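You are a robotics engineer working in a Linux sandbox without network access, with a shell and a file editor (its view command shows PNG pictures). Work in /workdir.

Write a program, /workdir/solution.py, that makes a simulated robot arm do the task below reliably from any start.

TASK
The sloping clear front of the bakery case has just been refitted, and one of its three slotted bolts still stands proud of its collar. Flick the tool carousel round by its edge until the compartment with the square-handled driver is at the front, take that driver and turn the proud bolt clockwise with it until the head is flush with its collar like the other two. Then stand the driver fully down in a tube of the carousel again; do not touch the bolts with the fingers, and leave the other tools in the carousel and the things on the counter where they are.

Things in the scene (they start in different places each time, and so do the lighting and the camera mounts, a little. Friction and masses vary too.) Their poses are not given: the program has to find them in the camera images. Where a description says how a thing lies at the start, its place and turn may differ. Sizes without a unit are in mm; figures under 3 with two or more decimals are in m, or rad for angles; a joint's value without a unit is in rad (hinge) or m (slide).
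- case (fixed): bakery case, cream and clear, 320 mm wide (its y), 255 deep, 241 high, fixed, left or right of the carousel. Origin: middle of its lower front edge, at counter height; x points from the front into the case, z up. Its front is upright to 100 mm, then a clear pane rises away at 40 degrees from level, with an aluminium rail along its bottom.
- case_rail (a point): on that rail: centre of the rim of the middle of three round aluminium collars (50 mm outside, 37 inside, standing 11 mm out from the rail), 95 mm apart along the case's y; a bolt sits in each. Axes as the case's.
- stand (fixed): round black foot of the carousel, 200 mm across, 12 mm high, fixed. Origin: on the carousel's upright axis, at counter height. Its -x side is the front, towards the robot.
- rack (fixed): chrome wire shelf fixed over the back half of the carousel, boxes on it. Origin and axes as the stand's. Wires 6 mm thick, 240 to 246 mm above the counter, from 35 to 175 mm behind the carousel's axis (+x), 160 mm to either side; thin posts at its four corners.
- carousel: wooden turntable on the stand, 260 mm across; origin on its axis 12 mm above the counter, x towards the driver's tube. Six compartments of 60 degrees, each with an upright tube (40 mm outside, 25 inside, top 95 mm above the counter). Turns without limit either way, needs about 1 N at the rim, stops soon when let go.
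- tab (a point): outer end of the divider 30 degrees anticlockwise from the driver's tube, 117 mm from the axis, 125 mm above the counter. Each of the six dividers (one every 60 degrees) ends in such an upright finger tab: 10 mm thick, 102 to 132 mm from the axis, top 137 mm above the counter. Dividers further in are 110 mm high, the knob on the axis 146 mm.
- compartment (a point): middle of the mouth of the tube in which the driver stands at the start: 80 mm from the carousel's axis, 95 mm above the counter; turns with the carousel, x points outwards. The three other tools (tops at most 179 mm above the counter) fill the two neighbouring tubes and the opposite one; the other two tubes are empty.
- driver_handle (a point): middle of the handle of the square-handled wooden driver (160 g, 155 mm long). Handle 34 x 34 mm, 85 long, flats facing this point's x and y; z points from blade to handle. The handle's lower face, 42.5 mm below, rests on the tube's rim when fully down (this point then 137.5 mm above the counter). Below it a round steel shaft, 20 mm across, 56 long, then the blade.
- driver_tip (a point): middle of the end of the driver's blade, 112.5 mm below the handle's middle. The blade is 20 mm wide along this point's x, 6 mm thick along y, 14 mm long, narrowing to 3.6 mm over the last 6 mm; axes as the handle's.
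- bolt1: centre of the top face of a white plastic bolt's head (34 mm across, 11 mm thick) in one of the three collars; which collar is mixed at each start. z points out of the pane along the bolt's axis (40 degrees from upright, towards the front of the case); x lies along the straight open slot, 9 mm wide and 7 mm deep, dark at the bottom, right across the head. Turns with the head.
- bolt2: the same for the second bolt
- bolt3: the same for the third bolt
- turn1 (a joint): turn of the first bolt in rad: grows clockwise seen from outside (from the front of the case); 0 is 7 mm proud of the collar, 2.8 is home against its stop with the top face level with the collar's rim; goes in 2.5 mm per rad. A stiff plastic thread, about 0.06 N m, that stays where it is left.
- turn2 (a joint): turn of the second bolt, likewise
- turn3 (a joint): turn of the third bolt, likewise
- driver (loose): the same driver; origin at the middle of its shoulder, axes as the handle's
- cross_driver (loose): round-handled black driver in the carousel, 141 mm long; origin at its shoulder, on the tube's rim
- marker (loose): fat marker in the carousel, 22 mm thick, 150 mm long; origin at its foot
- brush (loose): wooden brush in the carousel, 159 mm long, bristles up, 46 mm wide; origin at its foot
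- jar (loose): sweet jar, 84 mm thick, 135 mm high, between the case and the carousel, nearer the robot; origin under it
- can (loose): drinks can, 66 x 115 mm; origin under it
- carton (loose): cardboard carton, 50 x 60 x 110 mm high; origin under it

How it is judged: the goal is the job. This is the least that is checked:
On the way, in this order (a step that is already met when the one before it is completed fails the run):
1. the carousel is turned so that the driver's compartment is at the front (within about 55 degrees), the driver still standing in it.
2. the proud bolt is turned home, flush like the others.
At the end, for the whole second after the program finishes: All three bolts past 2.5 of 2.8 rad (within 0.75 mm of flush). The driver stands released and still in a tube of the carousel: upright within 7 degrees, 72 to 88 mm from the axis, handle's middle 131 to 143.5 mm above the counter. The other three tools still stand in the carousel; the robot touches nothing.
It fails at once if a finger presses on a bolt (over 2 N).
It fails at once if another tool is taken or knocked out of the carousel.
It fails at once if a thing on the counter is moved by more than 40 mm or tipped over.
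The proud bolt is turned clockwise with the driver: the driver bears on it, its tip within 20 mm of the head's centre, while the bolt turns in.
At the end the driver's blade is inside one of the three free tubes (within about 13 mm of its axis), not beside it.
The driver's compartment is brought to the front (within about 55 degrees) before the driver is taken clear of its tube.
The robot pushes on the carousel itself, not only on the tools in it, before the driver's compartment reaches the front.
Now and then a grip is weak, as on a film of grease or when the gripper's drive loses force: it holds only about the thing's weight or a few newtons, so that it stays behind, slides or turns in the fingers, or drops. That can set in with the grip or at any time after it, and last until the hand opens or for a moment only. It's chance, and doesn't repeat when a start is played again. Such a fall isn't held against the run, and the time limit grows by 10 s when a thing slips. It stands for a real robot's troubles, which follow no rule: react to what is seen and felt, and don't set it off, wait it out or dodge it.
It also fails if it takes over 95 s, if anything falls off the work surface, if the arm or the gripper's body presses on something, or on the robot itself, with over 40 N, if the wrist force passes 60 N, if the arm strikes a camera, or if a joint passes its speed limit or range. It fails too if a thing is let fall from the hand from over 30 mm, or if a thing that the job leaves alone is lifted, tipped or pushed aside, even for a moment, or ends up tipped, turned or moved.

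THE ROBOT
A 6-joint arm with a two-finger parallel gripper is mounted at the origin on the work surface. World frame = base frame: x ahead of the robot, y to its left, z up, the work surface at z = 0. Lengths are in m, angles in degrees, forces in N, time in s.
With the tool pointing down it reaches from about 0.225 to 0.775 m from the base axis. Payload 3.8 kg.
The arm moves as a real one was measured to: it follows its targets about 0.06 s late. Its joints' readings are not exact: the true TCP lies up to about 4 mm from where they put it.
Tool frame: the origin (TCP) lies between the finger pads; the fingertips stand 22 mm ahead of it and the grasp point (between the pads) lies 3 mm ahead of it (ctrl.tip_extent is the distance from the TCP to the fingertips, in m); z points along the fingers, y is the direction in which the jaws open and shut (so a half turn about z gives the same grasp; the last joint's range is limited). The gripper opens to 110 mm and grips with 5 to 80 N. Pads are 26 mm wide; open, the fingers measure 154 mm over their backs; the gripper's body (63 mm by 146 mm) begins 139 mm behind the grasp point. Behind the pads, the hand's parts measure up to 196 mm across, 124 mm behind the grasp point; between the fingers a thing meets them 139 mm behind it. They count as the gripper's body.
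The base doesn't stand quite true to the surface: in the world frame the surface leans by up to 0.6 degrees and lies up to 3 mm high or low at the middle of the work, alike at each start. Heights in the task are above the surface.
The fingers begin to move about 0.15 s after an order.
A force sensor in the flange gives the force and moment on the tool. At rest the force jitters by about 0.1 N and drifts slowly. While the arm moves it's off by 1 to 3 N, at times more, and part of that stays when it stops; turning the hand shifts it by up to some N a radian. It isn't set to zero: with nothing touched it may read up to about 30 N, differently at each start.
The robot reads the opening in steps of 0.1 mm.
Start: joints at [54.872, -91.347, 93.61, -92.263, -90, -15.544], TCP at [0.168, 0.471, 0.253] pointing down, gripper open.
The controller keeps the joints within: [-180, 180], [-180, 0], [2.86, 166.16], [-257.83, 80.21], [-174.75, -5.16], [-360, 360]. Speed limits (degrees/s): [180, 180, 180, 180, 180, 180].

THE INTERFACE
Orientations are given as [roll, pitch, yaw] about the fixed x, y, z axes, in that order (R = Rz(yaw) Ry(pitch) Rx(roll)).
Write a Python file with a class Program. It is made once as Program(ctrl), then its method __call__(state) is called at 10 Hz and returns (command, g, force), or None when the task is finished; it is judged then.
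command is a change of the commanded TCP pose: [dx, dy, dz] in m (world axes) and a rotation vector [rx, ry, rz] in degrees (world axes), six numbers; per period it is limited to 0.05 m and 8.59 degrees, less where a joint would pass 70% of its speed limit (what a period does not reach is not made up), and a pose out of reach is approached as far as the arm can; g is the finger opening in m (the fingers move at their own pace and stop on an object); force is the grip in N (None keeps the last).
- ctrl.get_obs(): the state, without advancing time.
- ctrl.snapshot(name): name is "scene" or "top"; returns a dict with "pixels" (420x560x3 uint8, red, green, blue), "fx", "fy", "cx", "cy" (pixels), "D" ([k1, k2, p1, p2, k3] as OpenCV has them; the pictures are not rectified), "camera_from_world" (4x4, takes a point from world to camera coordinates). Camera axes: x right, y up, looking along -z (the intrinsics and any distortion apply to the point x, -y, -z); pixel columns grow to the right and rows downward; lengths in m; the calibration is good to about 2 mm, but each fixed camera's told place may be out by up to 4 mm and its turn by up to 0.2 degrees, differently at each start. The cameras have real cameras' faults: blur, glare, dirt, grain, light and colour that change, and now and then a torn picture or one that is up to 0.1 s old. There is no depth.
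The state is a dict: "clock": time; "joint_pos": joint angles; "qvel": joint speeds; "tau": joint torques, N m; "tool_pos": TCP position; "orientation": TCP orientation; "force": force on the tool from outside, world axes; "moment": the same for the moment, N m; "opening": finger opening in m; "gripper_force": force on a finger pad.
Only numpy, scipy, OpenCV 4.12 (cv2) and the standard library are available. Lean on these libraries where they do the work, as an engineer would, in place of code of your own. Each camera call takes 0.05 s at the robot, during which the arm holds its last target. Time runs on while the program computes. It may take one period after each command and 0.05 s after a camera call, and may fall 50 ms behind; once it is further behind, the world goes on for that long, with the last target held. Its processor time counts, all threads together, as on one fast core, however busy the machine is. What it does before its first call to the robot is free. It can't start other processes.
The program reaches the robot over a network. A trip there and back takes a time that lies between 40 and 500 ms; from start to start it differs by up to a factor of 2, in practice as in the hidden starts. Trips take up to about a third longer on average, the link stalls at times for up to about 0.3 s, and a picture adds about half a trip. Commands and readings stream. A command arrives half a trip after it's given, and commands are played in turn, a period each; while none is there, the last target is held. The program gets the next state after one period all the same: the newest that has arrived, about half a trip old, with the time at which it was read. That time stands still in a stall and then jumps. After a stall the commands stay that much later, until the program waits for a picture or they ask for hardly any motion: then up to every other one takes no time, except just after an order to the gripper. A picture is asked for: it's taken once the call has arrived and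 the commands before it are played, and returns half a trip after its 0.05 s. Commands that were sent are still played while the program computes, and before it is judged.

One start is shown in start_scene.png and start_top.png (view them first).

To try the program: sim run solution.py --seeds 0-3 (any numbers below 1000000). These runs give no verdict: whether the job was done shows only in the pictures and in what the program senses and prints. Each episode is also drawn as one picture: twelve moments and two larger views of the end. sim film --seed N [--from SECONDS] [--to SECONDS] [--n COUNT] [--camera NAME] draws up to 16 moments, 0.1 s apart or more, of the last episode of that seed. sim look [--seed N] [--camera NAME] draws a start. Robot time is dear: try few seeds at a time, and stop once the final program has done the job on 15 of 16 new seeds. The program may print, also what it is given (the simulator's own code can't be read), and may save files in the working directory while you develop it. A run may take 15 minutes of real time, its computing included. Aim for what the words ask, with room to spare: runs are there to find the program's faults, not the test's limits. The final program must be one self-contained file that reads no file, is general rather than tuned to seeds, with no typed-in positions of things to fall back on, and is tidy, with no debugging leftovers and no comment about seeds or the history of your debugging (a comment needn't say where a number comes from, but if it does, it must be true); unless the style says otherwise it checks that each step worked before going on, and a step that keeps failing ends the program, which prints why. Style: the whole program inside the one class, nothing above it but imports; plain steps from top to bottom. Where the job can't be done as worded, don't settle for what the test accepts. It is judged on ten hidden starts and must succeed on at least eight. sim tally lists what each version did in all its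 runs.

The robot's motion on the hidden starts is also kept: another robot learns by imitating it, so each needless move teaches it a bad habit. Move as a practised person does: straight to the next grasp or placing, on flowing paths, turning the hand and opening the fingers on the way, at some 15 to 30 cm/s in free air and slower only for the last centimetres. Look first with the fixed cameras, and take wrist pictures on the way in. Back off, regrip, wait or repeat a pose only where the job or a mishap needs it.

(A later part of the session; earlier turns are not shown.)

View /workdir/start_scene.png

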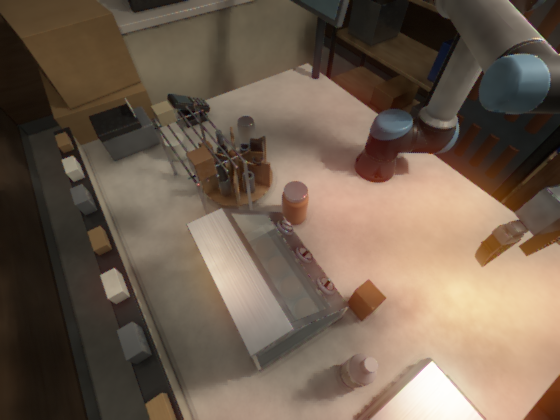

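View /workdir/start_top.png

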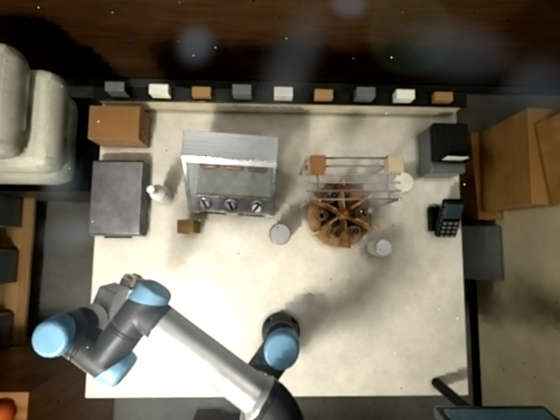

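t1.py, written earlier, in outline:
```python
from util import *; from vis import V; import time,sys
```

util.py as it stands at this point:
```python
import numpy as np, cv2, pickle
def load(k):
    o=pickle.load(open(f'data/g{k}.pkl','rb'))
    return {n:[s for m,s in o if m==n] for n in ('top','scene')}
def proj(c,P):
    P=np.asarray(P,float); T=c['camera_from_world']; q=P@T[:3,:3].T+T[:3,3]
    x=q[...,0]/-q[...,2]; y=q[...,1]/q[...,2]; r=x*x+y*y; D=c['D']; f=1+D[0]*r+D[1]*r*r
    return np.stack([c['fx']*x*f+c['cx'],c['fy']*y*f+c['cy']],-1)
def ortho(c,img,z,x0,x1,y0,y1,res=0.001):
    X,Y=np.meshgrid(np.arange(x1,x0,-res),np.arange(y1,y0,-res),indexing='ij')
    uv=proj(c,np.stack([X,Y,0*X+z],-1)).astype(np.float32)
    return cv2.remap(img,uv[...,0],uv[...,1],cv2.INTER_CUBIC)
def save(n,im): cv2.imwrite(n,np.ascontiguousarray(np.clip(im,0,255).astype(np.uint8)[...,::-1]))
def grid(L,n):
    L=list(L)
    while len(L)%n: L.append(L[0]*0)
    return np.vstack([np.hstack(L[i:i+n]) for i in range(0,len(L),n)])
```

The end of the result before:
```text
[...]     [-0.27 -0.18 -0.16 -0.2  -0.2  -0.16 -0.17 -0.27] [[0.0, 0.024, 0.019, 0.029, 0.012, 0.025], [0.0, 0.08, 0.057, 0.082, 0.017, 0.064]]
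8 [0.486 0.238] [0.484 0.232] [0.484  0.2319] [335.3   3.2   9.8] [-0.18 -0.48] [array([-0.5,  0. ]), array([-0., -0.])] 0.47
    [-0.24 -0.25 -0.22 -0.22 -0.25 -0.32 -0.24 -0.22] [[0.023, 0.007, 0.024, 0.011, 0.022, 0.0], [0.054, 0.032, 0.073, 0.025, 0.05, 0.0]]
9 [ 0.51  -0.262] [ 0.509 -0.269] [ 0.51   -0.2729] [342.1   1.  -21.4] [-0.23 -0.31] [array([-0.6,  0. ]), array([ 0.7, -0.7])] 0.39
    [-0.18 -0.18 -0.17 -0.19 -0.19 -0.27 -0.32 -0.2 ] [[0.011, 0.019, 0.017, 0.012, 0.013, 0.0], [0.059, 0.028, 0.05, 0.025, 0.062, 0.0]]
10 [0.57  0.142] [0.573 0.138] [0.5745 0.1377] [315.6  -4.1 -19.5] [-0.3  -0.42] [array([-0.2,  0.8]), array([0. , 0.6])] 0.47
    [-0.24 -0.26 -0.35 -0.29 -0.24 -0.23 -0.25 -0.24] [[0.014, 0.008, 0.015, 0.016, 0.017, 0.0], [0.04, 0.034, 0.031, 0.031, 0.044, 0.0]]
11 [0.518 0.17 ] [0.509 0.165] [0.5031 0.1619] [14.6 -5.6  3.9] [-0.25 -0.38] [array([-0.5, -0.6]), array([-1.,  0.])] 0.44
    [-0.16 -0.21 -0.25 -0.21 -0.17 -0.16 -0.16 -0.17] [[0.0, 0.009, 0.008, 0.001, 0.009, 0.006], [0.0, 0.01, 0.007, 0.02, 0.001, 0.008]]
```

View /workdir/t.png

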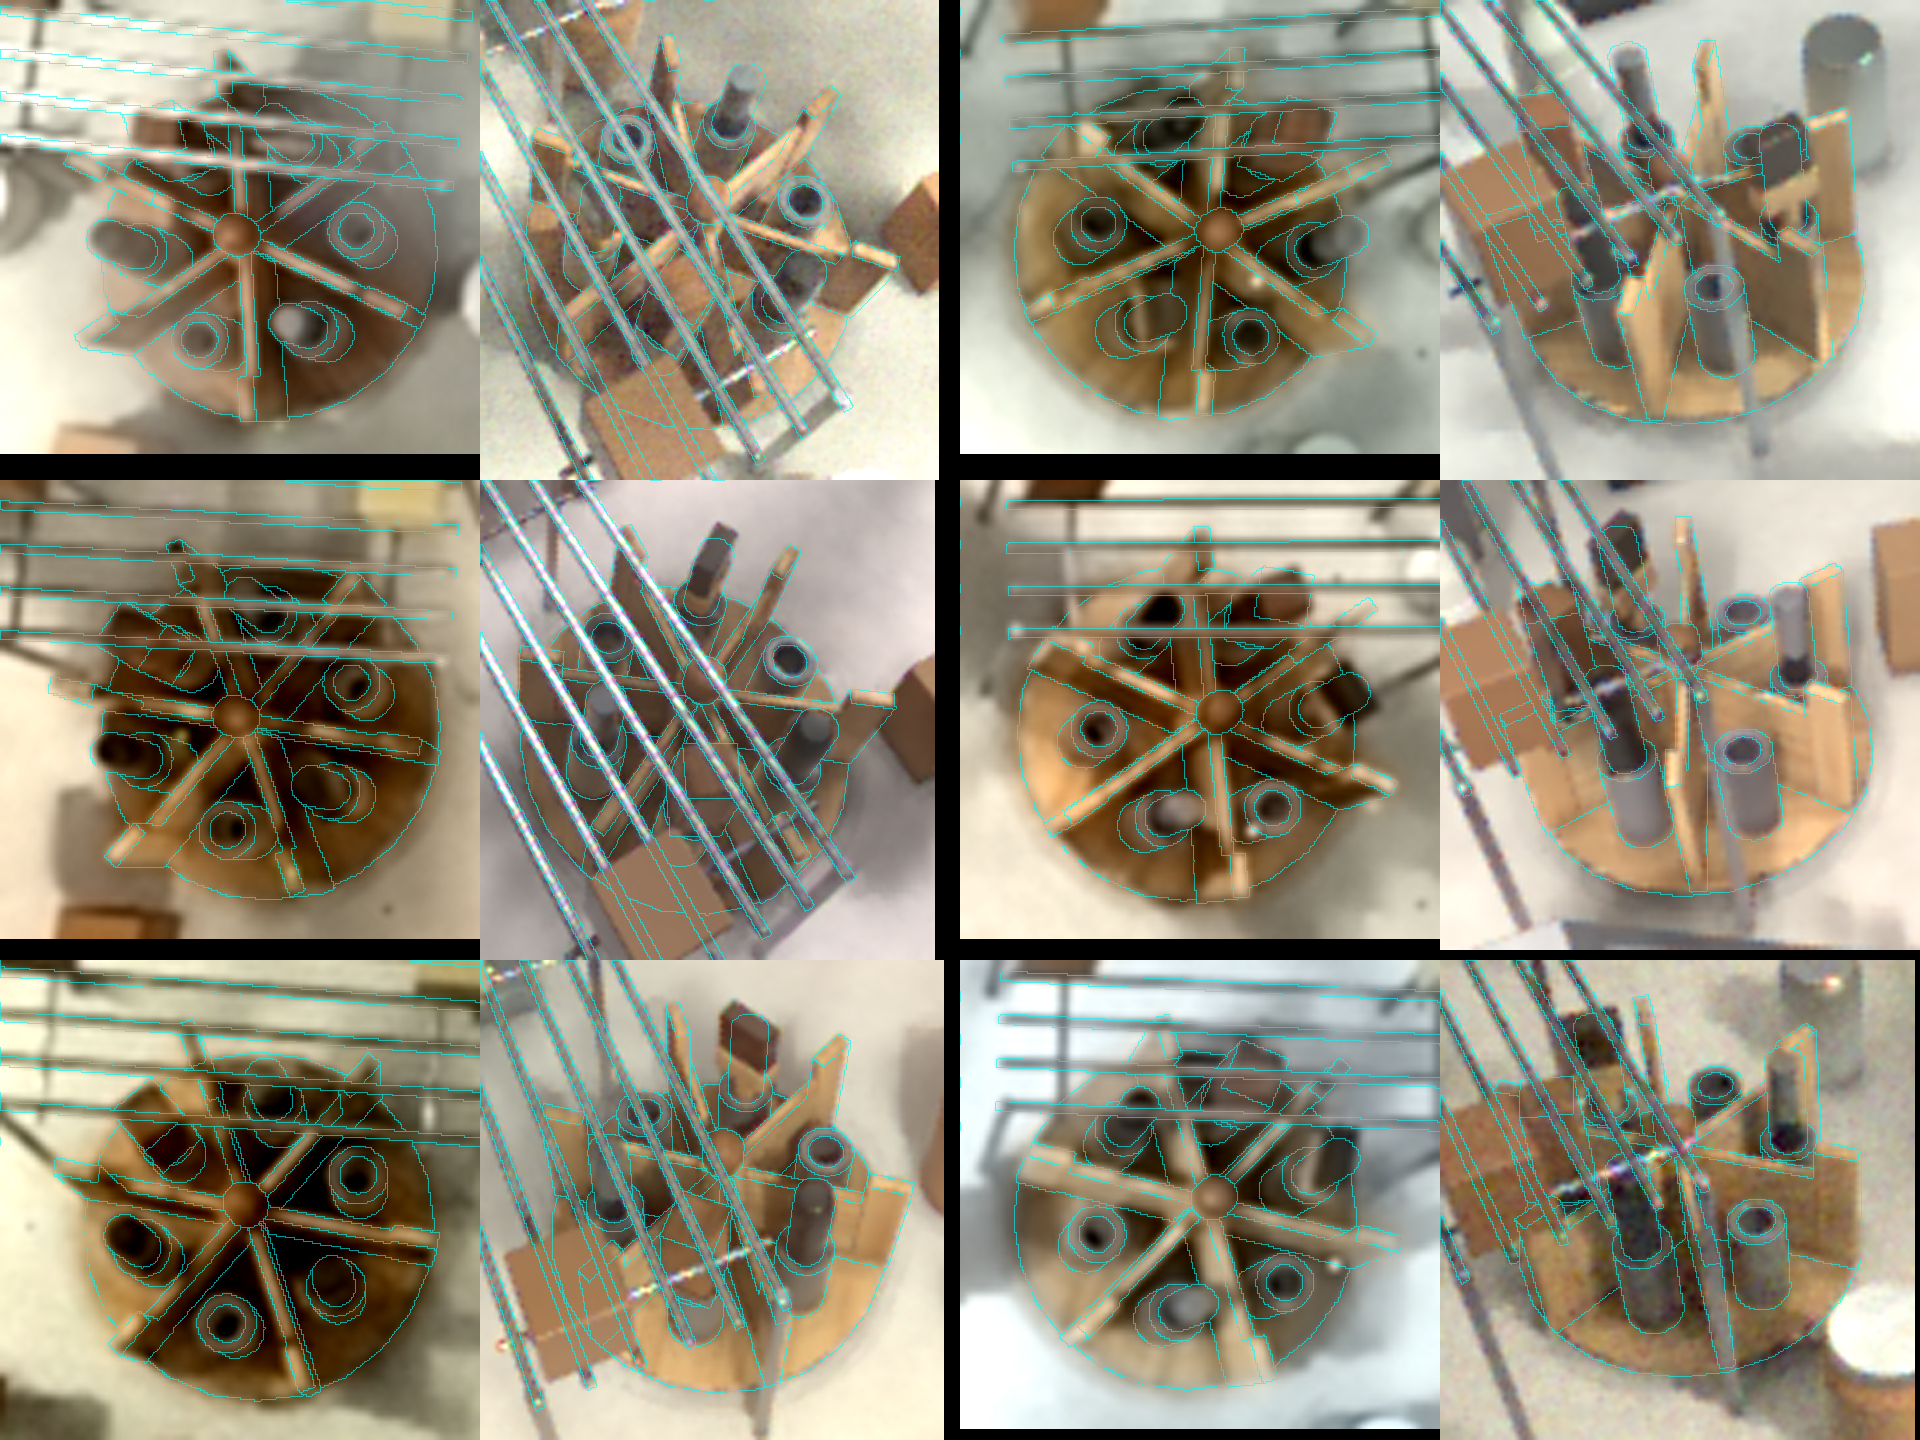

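```bash
cd /workdir; cat >> vis.py <<'E'

    def pane(self,yaw):
        """columns: up-slope, case y, outward normal"""
        c,s=np.cos(self.SLOPE),np.sin(self.SLOPE)
        return self.rz(yaw)@np.array([[c,0,-s],[0,1,0],[s,0,c]])
    def bolt_shapes(self,centre,R,turn,eye):
        """centre: of collar rim"""
        h=.0025*(self.HOME-turn); R=R@self.rz(-turn)
        e=(eye-centre)@R; sight=e/e[2]
        a=np.linspace(np.arcsin(4.5/17),np.pi-np.arcsin(4.5/17),12)
        half=np.c_[.017*np.cos(a),.017*np.sin(a),0*a+h]
        far=half*(1,-np.sign(e[1]),1); near=half*(1,np.sign(e[1]),1)
        shapes=[(1,self.prism(self.disc(0,0,0,.025),.011)),(2,self.disc(0,0,0,.025)),(3,self.disc(0,0,0,.0185))]
        floor=self.rect(0,0,h-.007,.0165,.0045)
        shapes+=[(4,self.prism(far,h)),(7,self.rect(0,0,h,.0164,.0045))]
        return shapes
    def bolt_shapes(self,centre,R,turn,eye):
        h=.0025*(self.HOME-turn); R=R@self.rz(-turn)
        e=(eye-centre)@R; sight=e/e[2]
        a=np.linspace(np.arcsin(4.5/17),np.pi-np.arcsin(4.5/17),12)
        half=np.c_[.017*np.cos(a),.017*np.sin(a),0*a+h]
        far=half*(1,-np.sign(e[1]),1); near=half*(1,np.sign(e[1]),1)
        shapes=[(1,self.prism(self.disc(0,0,0,.025),.011)),(2,self.disc(0,0,0,.025)),(3,self.disc(0,0,0,.0185))]
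        floor=self.rect(0,0,h,.0164,.0045)-self.DEEP*sight*(0,1,0)
        floor[:,1]=np.clip(floor[:,1],-.0045,.0045)
        floor[:,0]=np.clip(floor[:,0]+self.DEEP*sight[0],-.0164,.0164) if False else floor[:,0]
        seen=self.rect(0,0,h,.0164,.0045)+self.DEEP*sight*(1,1,0)
        seen[:,1]=np.clip(seen[:,1],-.0045,.0045); seen[:,0]=np.clip(seen[:,0],-.0164,.0164)
        shapes+=[(4,self.prism(self.disc(0,0,h,.017),h)),(5,self.disc(0,0,h,.017)),(6,self.rect(0,0,h,.0164,.0045)),(7,seen)]
        return [(l,q@R.T+centre) for l,q in shapes]
    DEEP=.007
    def rail_model(self,p,eye):
        R=self.pane(p[3])
        return [s for i in range(3) for s in self.bolt_shapes(p[:3]+(i-1)*.095*R[:,1],R,p[4+i],eye)]
    def rough_rail(self,views):
        step=.002
        G=self.grid(step)+(0,0,self.RAIL_Z); R=self.pane(0)
        total=0; maps=[]
        for v in views:
            flat=self.sample(v,np.ascontiguousarray(v['tone'][...,0]),G)
            g=v['grey'][...,0]
            uv=self.project(v,G).astype(np.float32)
            resp=[]
            for turn in np.radians([-20,5,30]):
                B=R@self.rz(-turn)
                def line(side):
                    out=[]
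                    for along in (-.008,0,.008):
                        d=B@(along,side,0); 
                        out.append(cv2.warpAffine(flat,np.array([[1,0,0],[0,1,0.]]),flat.shape[::-1]))
            maps.append(resp)
E
python3 - <<'E'
s=open('/workdir/vis.py').read()
i=s.index("    def bolt_shapes"); j=s.index("    def bolt_shapes",i+10)
s=s[:i]+s[j:]
s=s[:s.index("    def rough_rail")]+'''
    def rough_rail(self,views):
        step=.002
        G=self.grid(step)+(0,0,self.RAIL_Z); R=self.pane(0)
        home=proud=0
        for v in views:
            uv=self.project(v,G).astype(np.float32)
            grey=v['grey'][...,0]
            grey=grey/(np.sqrt(cv2.GaussianBlur((grey-cv2.GaussianBlur(grey,(0,0),3))**2,(0,0),5))+3)
            du=[self.project(v,G+.01*R[:,i]).astype(np.float32)-uv for i in (0,1)]
            slots=[]
            for turn in np.radians([-20,5,30]):
                c,s=np.float32(np.cos(turn)),np.float32(np.sin(turn))
                along,across=c*du[0]-s*du[1],s*du[0]+c*du[1]
                look=lambda a,b:cv2.remap(grey,uv+a*along+b*across,None,cv2.INTER_LINEAR)
                slots.append(np.min([np.minimum(look(a,1),look(a,-1))-look(a,0) for a in (-.6,0,.6)],axis=0).clip(0,2))
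            grow=np.ones((5,5),np.uint8)
            home=home+cv2.blur(cv2.dilate(slots[0],grow),(3,3)); proud=proud+cv2.blur(cv2.dilate(np.max(slots[1:],axis=0),grow),(3,3))
        best=(-1,)
        for yaw in np.radians(np.arange(-24,25,1.5)):
            d=np.round(.095*self.rz(yaw)[:2,1]/step).astype(int)
            H,P=[np.sqrt([np.roll(m,-i*d,(0,1)) for i in (-1,0,1)]) for m in (np.maximum(home,0),np.maximum(proud,0))]
            score=H.sum(0)+(P-H).max(0)
            at=np.unravel_index(score.argmax(),score.shape)
            best=max(best,(score[at],*G[at],yaw))
        self.dbg=(home,proud,best[0])
        return np.array(best[1:])
'''
open('/workdir/vis.py','w').write(s)
E
cat > t2.py <<'E'
from t1 import *
L=[];M=[]
for k in range(12):
    d=load(k); views=[s.make_view(d[n][:1]) for n in ('top','scene')]
    t=time.time()
    r=s.rough_rail(views); t1=time.time()-t; M.append(np.dstack([s.dbg[0],s.dbg[1],0*s.dbg[0]])[::-1,::-1]*100)
    R=s.pane(r[3]); region=[s.disc(0,(i-1)*.095,0,.028)@R.T+r[:3] for i in range(3)]
    res=[]
    for b in range(3):
        for v in views: v['shift']=np.zeros(2)
        turns=np.full(3,2.8); turns[b]=.3; st=[0,0,0]; st[b]=.1
        p,c=s.fit(views,s.rail_model,[*r,*turns],[.01,.01,.005,.05,.3,.3,.3],[.001,.001,.001,.01,*st],region,'grey',5,S=5,shift=.8,blur=.7,hp=6)
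        res.append((c.sum(),b,p,[v['shift'] for v in views],c))
    _,b,p,sh,c=min(res,key=lambda x:x[0])
    for v,x in zip(views,sh): v['shift']=x
    R=s.pane(p[3]); region=[s.disc(0,(i-1)*.095,0,.024)@R.T+p[:3] for i in range(3)]
    dbg=[]
    p,c=s.fit(views,s.rail_model,p,[.01,.01,.005,.05,.3,.3,.3],[.001,.001,.001,.01,.1,.1,.1],region,'grey',5,S=5,shift=.8,blur=.7,dbg=dbg,hp=6)
    print(k,r.round(3),round(s.dbg[2],2),b,p.round(4),c.round(2),np.round([x[0] for x in res],2),[v['shift'].round(1).tolist() for v in views],round(t1,2),round(time.time()-t,2))
    o=show(dbg); L+=[o[0][:160],cv2.resize(o[1],(480,480))]
    L[-2]=np.vstack([L[-2],cv2.resize(np.repeat(dbg[0][3],3,2),(480,160),interpolation=cv2.INTER_CUBIC),0*L[-2]])
save('t.png',grid(L[:12],4));save('t2.png',grid(L[12:],4)); save('s.png',grid(M,3))
E
OMP_NUM_THREADS=1 python3 t2.py
```

View /workdir/t.png

```text
0 [ 0.516 -0.156  0.127  0.   ] 5.67 1 [ 0.5139 -0.1585  0.136   0.0462  2.8248  0.2511  2.7962] [-1.03 -0.73] [-0.84 -1.42 -0.83] [[-1.7, -0.8], [-0.3, 1.5]] 0.21 0.53
1 [0.564 0.194 0.127 0.052] 6.0 1 [ 0.568   0.1946  0.1303 -0.0151  2.7999  0.4506  2.7841] [-0.52 -0.82] [-0.44 -1.03 -0.44] [[-1.0, 1.1], [0.1, -0.7]] 0.21 0.58
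2 [ 0.49  -0.186  0.127 -0.052] 5.48 1 [ 0.4914 -0.1807  0.1365 -0.0673  2.8073  0.1959  2.7827] [-0.83 -0.72] [-0.54 -1.25 -0.51] [[-0.4, 0.4], [-2.0, 0.3]] 0.2 0.52
3 [ 0.574  0.17   0.127 -0.052] 5.99 1 [ 0.5744  0.1732  0.1328 -0.0667  2.8267  0.6811  2.7681] [-0.75 -0.91] [-0.79 -1.42 -0.78] [[0.3, -0.9], [-0.8, -0.0]] 0.2 0.56
4 [ 0.546 -0.34   0.127 -0.105] 5.18 1 [ 0.5441 -0.3395  0.1356 -0.0909  2.8037  0.4837  2.7947] [-0.98 -0.94] [-0.89 -1.63 -0.93] [[-1.7, -2.1], [-0.2, 2.0]] 0.21 0.56
5 [ 0.582  0.242  0.127 -0.131] 5.93 0 [ 0.5857  0.2436  0.1342 -0.087   0.4552  2.7737  2.7778] [-0.85 -0.95] [-1.31 -0.63 -0.86] [[-0.2, -0.1], [-0.6, -0.7]] 0.2 0.59
6 [ 0.522 -0.26   0.127 -0.026] 5.74 2 [ 0.526  -0.2594  0.134  -0.0322  2.8068  2.8042  0.1264] [-0.92 -0.76] [-0.6  -0.54 -1.3 ] [[-1.5, -0.2], [-0.1, 0.6]] 0.2 0.5
7 [0.512 0.16  0.127 0.052] 5.99 1 [0.5088 0.1631 0.1331 0.065  2.8099 0.1501 2.7761] [-1.02 -0.73] [-0.88 -1.47 -0.84] [[0.1, -2.3], [-0.3, 0.5]] 0.2 0.56
8 [ 0.536 -0.24   0.127  0.   ] 5.76 1 [ 0.5316 -0.2346  0.1382 -0.0356  2.7649  0.3322  2.7399] [-0.82 -0.47] [-0.5  -1.06 -0.49] [[-0.2, -0.2], [-0.9, 1.0]] 0.22 0.61
9 [0.542 0.152 0.127 0.079] 5.64 0 [0.538  0.149  0.1304 0.0938 0.3842 2.8189 2.8218] [-0.47 -0.73] [-1.12 -0.78 -0.88] [[-1.0, -1.0], [0.5, -0.5]] 0.21 0.56
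10 [ 0.576 -0.312  0.127  0.052] 5.48 1 [ 0.5766 -0.313   0.1329  0.0676  2.8186  0.4715  2.7924] [-1.12 -0.79] [-0.98 -1.7  -1.01] [[-1.7, 0.8], [0.7, 1.0]] 0.2 0.5
11 [ 0.526 -0.276  0.127 -0.052] 5.93 2 [ 0.5335 -0.2718  0.1313 -0.0751  2.8133  2.806   0.0822] [-0.61 -0.72] [-0.56 -0.6  -1.14] [[0.2, 1.7], [0.4, -1.1]] 0.19 0.49
```

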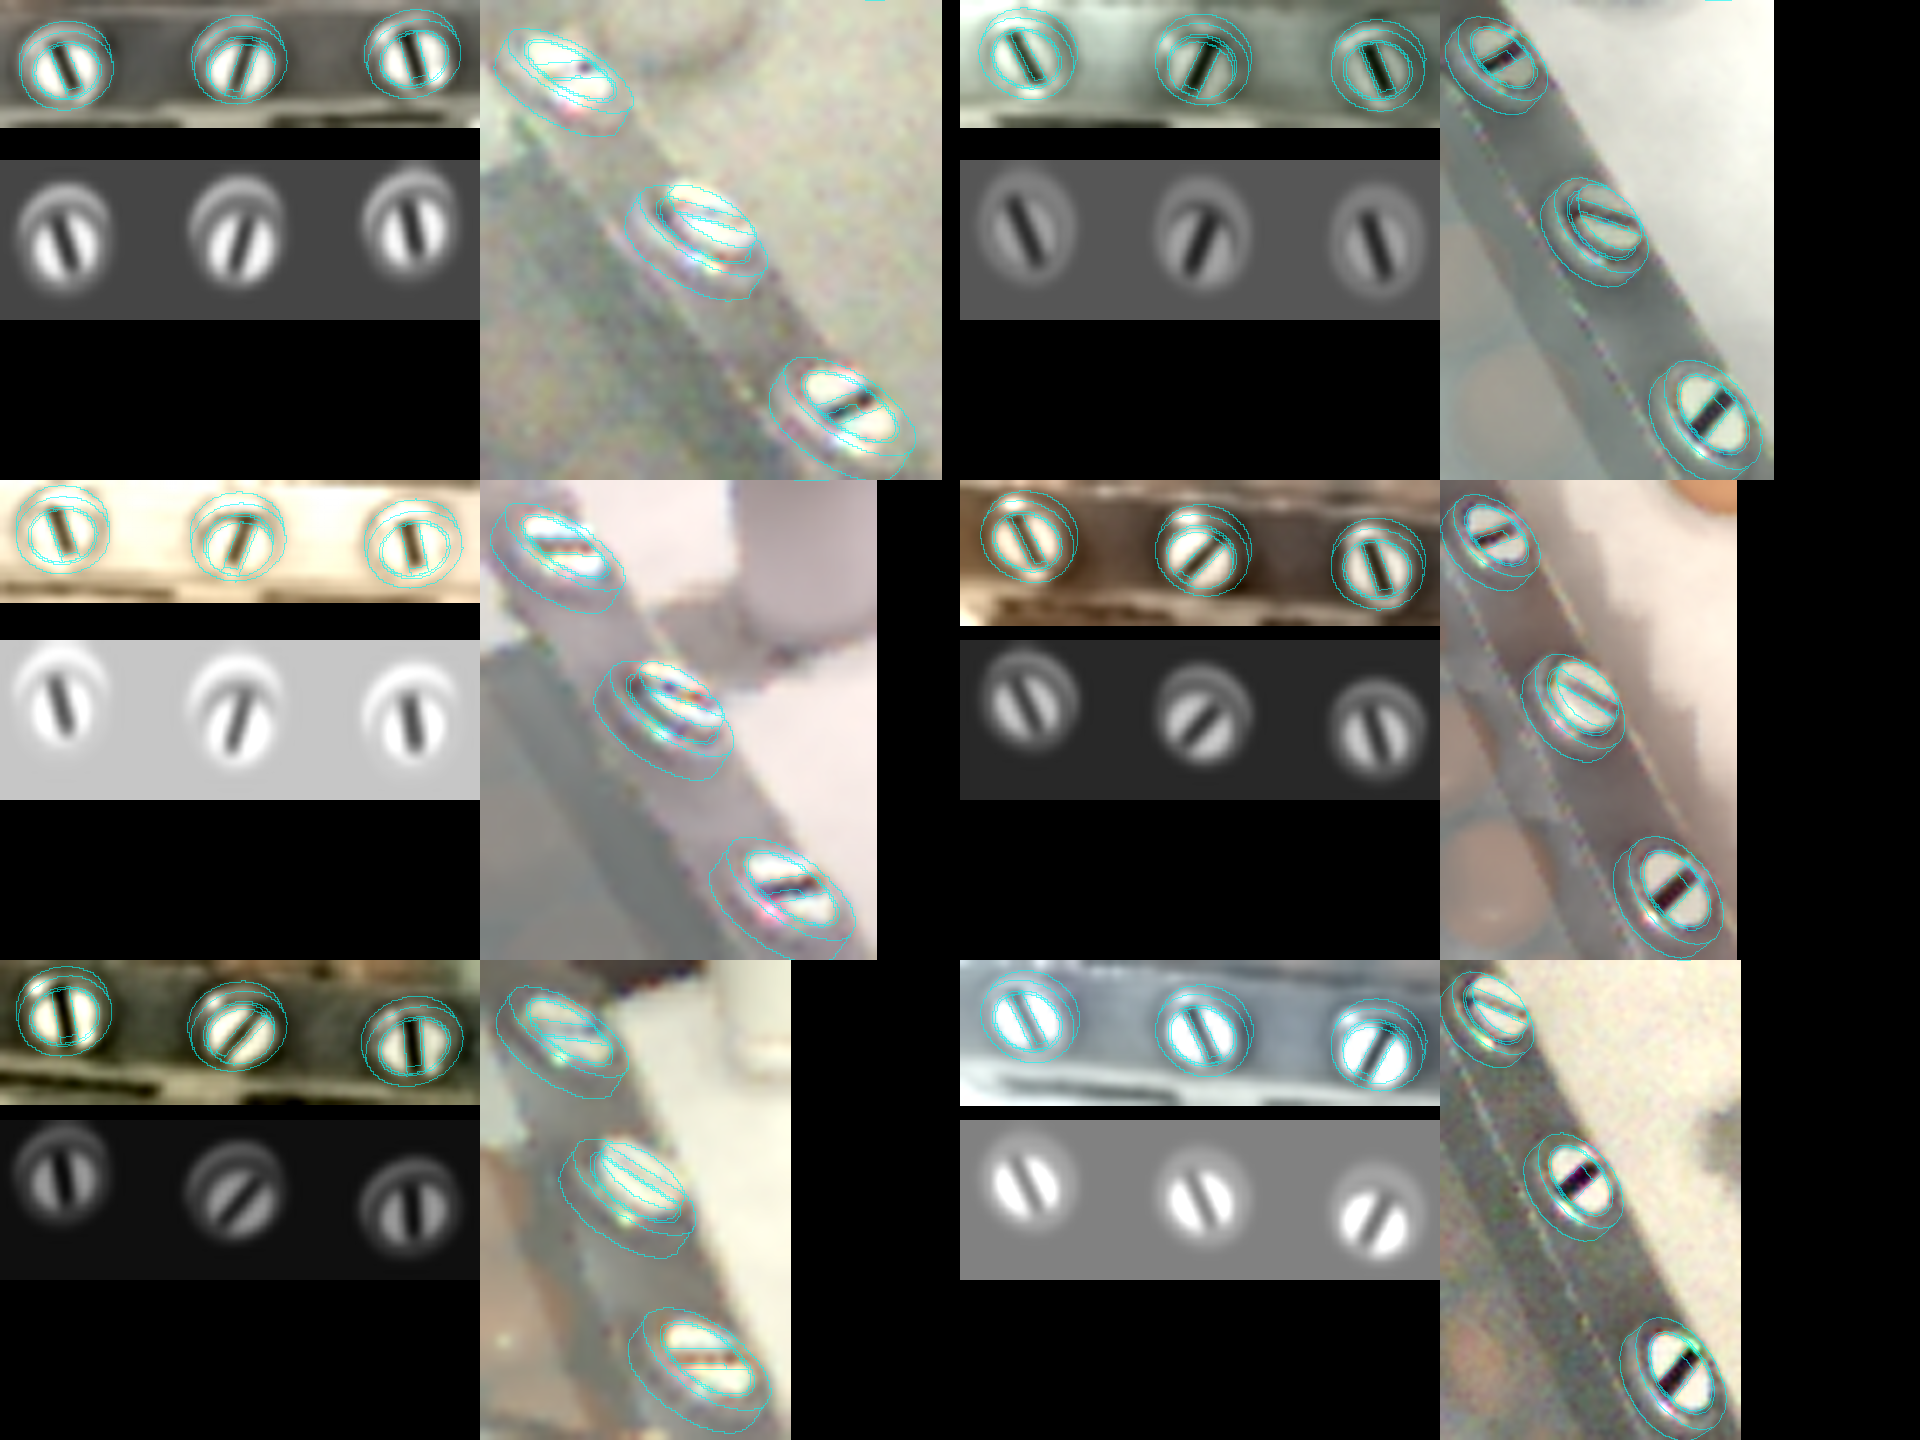

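```bash
cd /workdir; cat > hand.py <<'E'
import numpy as np, pickle
from scipy.spatial.transform import Rotation as Ro
class Program:
    def __init__(s, ctrl):
        s.c=ctrl; s.g=s.run(); s.op=0.11
    def __call__(s, st):
        s.st=st
        d=next(s.g,None)
        return None if d is None else (d,s.op,20)
    def go(s,p,R,n):
        dp=np.array(p)-s.p; dr=(R*s.R.inv()).as_rotvec(degrees=True)
        w=np.sin(np.pi*(np.arange(n)+.5)/n); w/=w.sum()
        for k in w:
            yield np.r_[dp*k,dr*k]
            print(round(s.st['clock'],2),s.st['tool_pos'].round(4),s.st['force'].round(2),s.st['moment'].round(3),s.st['opening'].round(4))
        s.p=np.array(p);s.R=R
        for i in range(5):
            yield np.zeros(6)
            print(round(s.st['clock'],2),s.st['tool_pos'].round(4),s.st['force'].round(2),s.st['moment'].round(3),s.st['opening'].round(4))
    def run(s):
        s.p=s.st['tool_pos']; s.R=Ro.from_euler('xyz',s.st['orientation'],degrees=True)
        out=[]
        R=Ro.from_matrix(np.array([[0,0,1],[0,1,0],[-1,0,0.]]))
        R=Ro.from_euler('y',-60,degrees=True)*Ro.from_euler('xyz',[180,0,-180],degrees=True)
        s.op=0
        yield from s.go([.6,.12,.42],R,30)
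        for op in (0,.056,.11):
            s.op=op
            yield from s.go(s.p,R,3)
            out.append((s.st,s.c.snapshot('top'),s.c.snapshot('scene')))
        pickle.dump(out,open('hand.pkl','wb'))
E
sim run hand.py --seeds 1; python3 -c "
from util import *
from scipy.spatial.transform import Rotation as Ro
L=[]
for st,*cs in pickle.load(open('hand.pkl','rb')):
  R=Ro.from_euler('xyz',st['orientation'],degrees=True).as_matrix()
  for c in cs:
    Z,Y=np.meshgrid(np.arange(.05,-.25,-.0005),np.arange(-.12,.12,.0005),indexing='ij')
    uv=proj(c,np.dstack([0*Y,Y,Z])@R.T+st['tool_pos']).astype(np.float32)
    im=cv2.remap(c['pixels'],uv,None,cv2.INTER_CUBIC); im[::40,::4]=(255,0,0); im[::4,::40]=(255,0,0); im[100,::2]=(0,255,0)
    L.append(im)
save('t.png',grid(L[::2]+L[1::2],3))"; ls pics
```

View /workdir/t.png

```text
seed 1: stopped at 0.10 s: the program stopped with an error, or used up its computing time (0.1 s)
  peaks (forces smoothed over 0.04 s; joint_speed as a share of its limit): {'wrist_N': 0.24, 'joint_speed': 0.01}
  printed:
    Traceback (most recent call last):
      File "/workdir/hand.py", line 8, in __call__
        d=next(s.g,None)
      File "/workdir/hand.py", line 26, in run
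        yield from s.go([.6,.12,.42],R,30)
      File "/workdir/hand.py", line 15, in go
        print(round(s.st['clock'],2),s.st['tool_pos'].round(4),s.st['force'].round(2),s.st['moment'].round(3),s.st['opening'].round(4))
                                                                                                              ^^^^^^^^^^^^^^^^^^^^^
    AttributeError: 'float' object has no attribute 'round'
1 run
look_1.png
Traceback (most recent call last):
  File "<string>", line 5, in <module>
    for st,*cs in pickle.load(open('hand.pkl','rb')):
                              ~~~~^^^^^^^^^^^^^^^^^
FileNotFoundError: [Errno 2] No such file or directory: 'hand.pkl'
```

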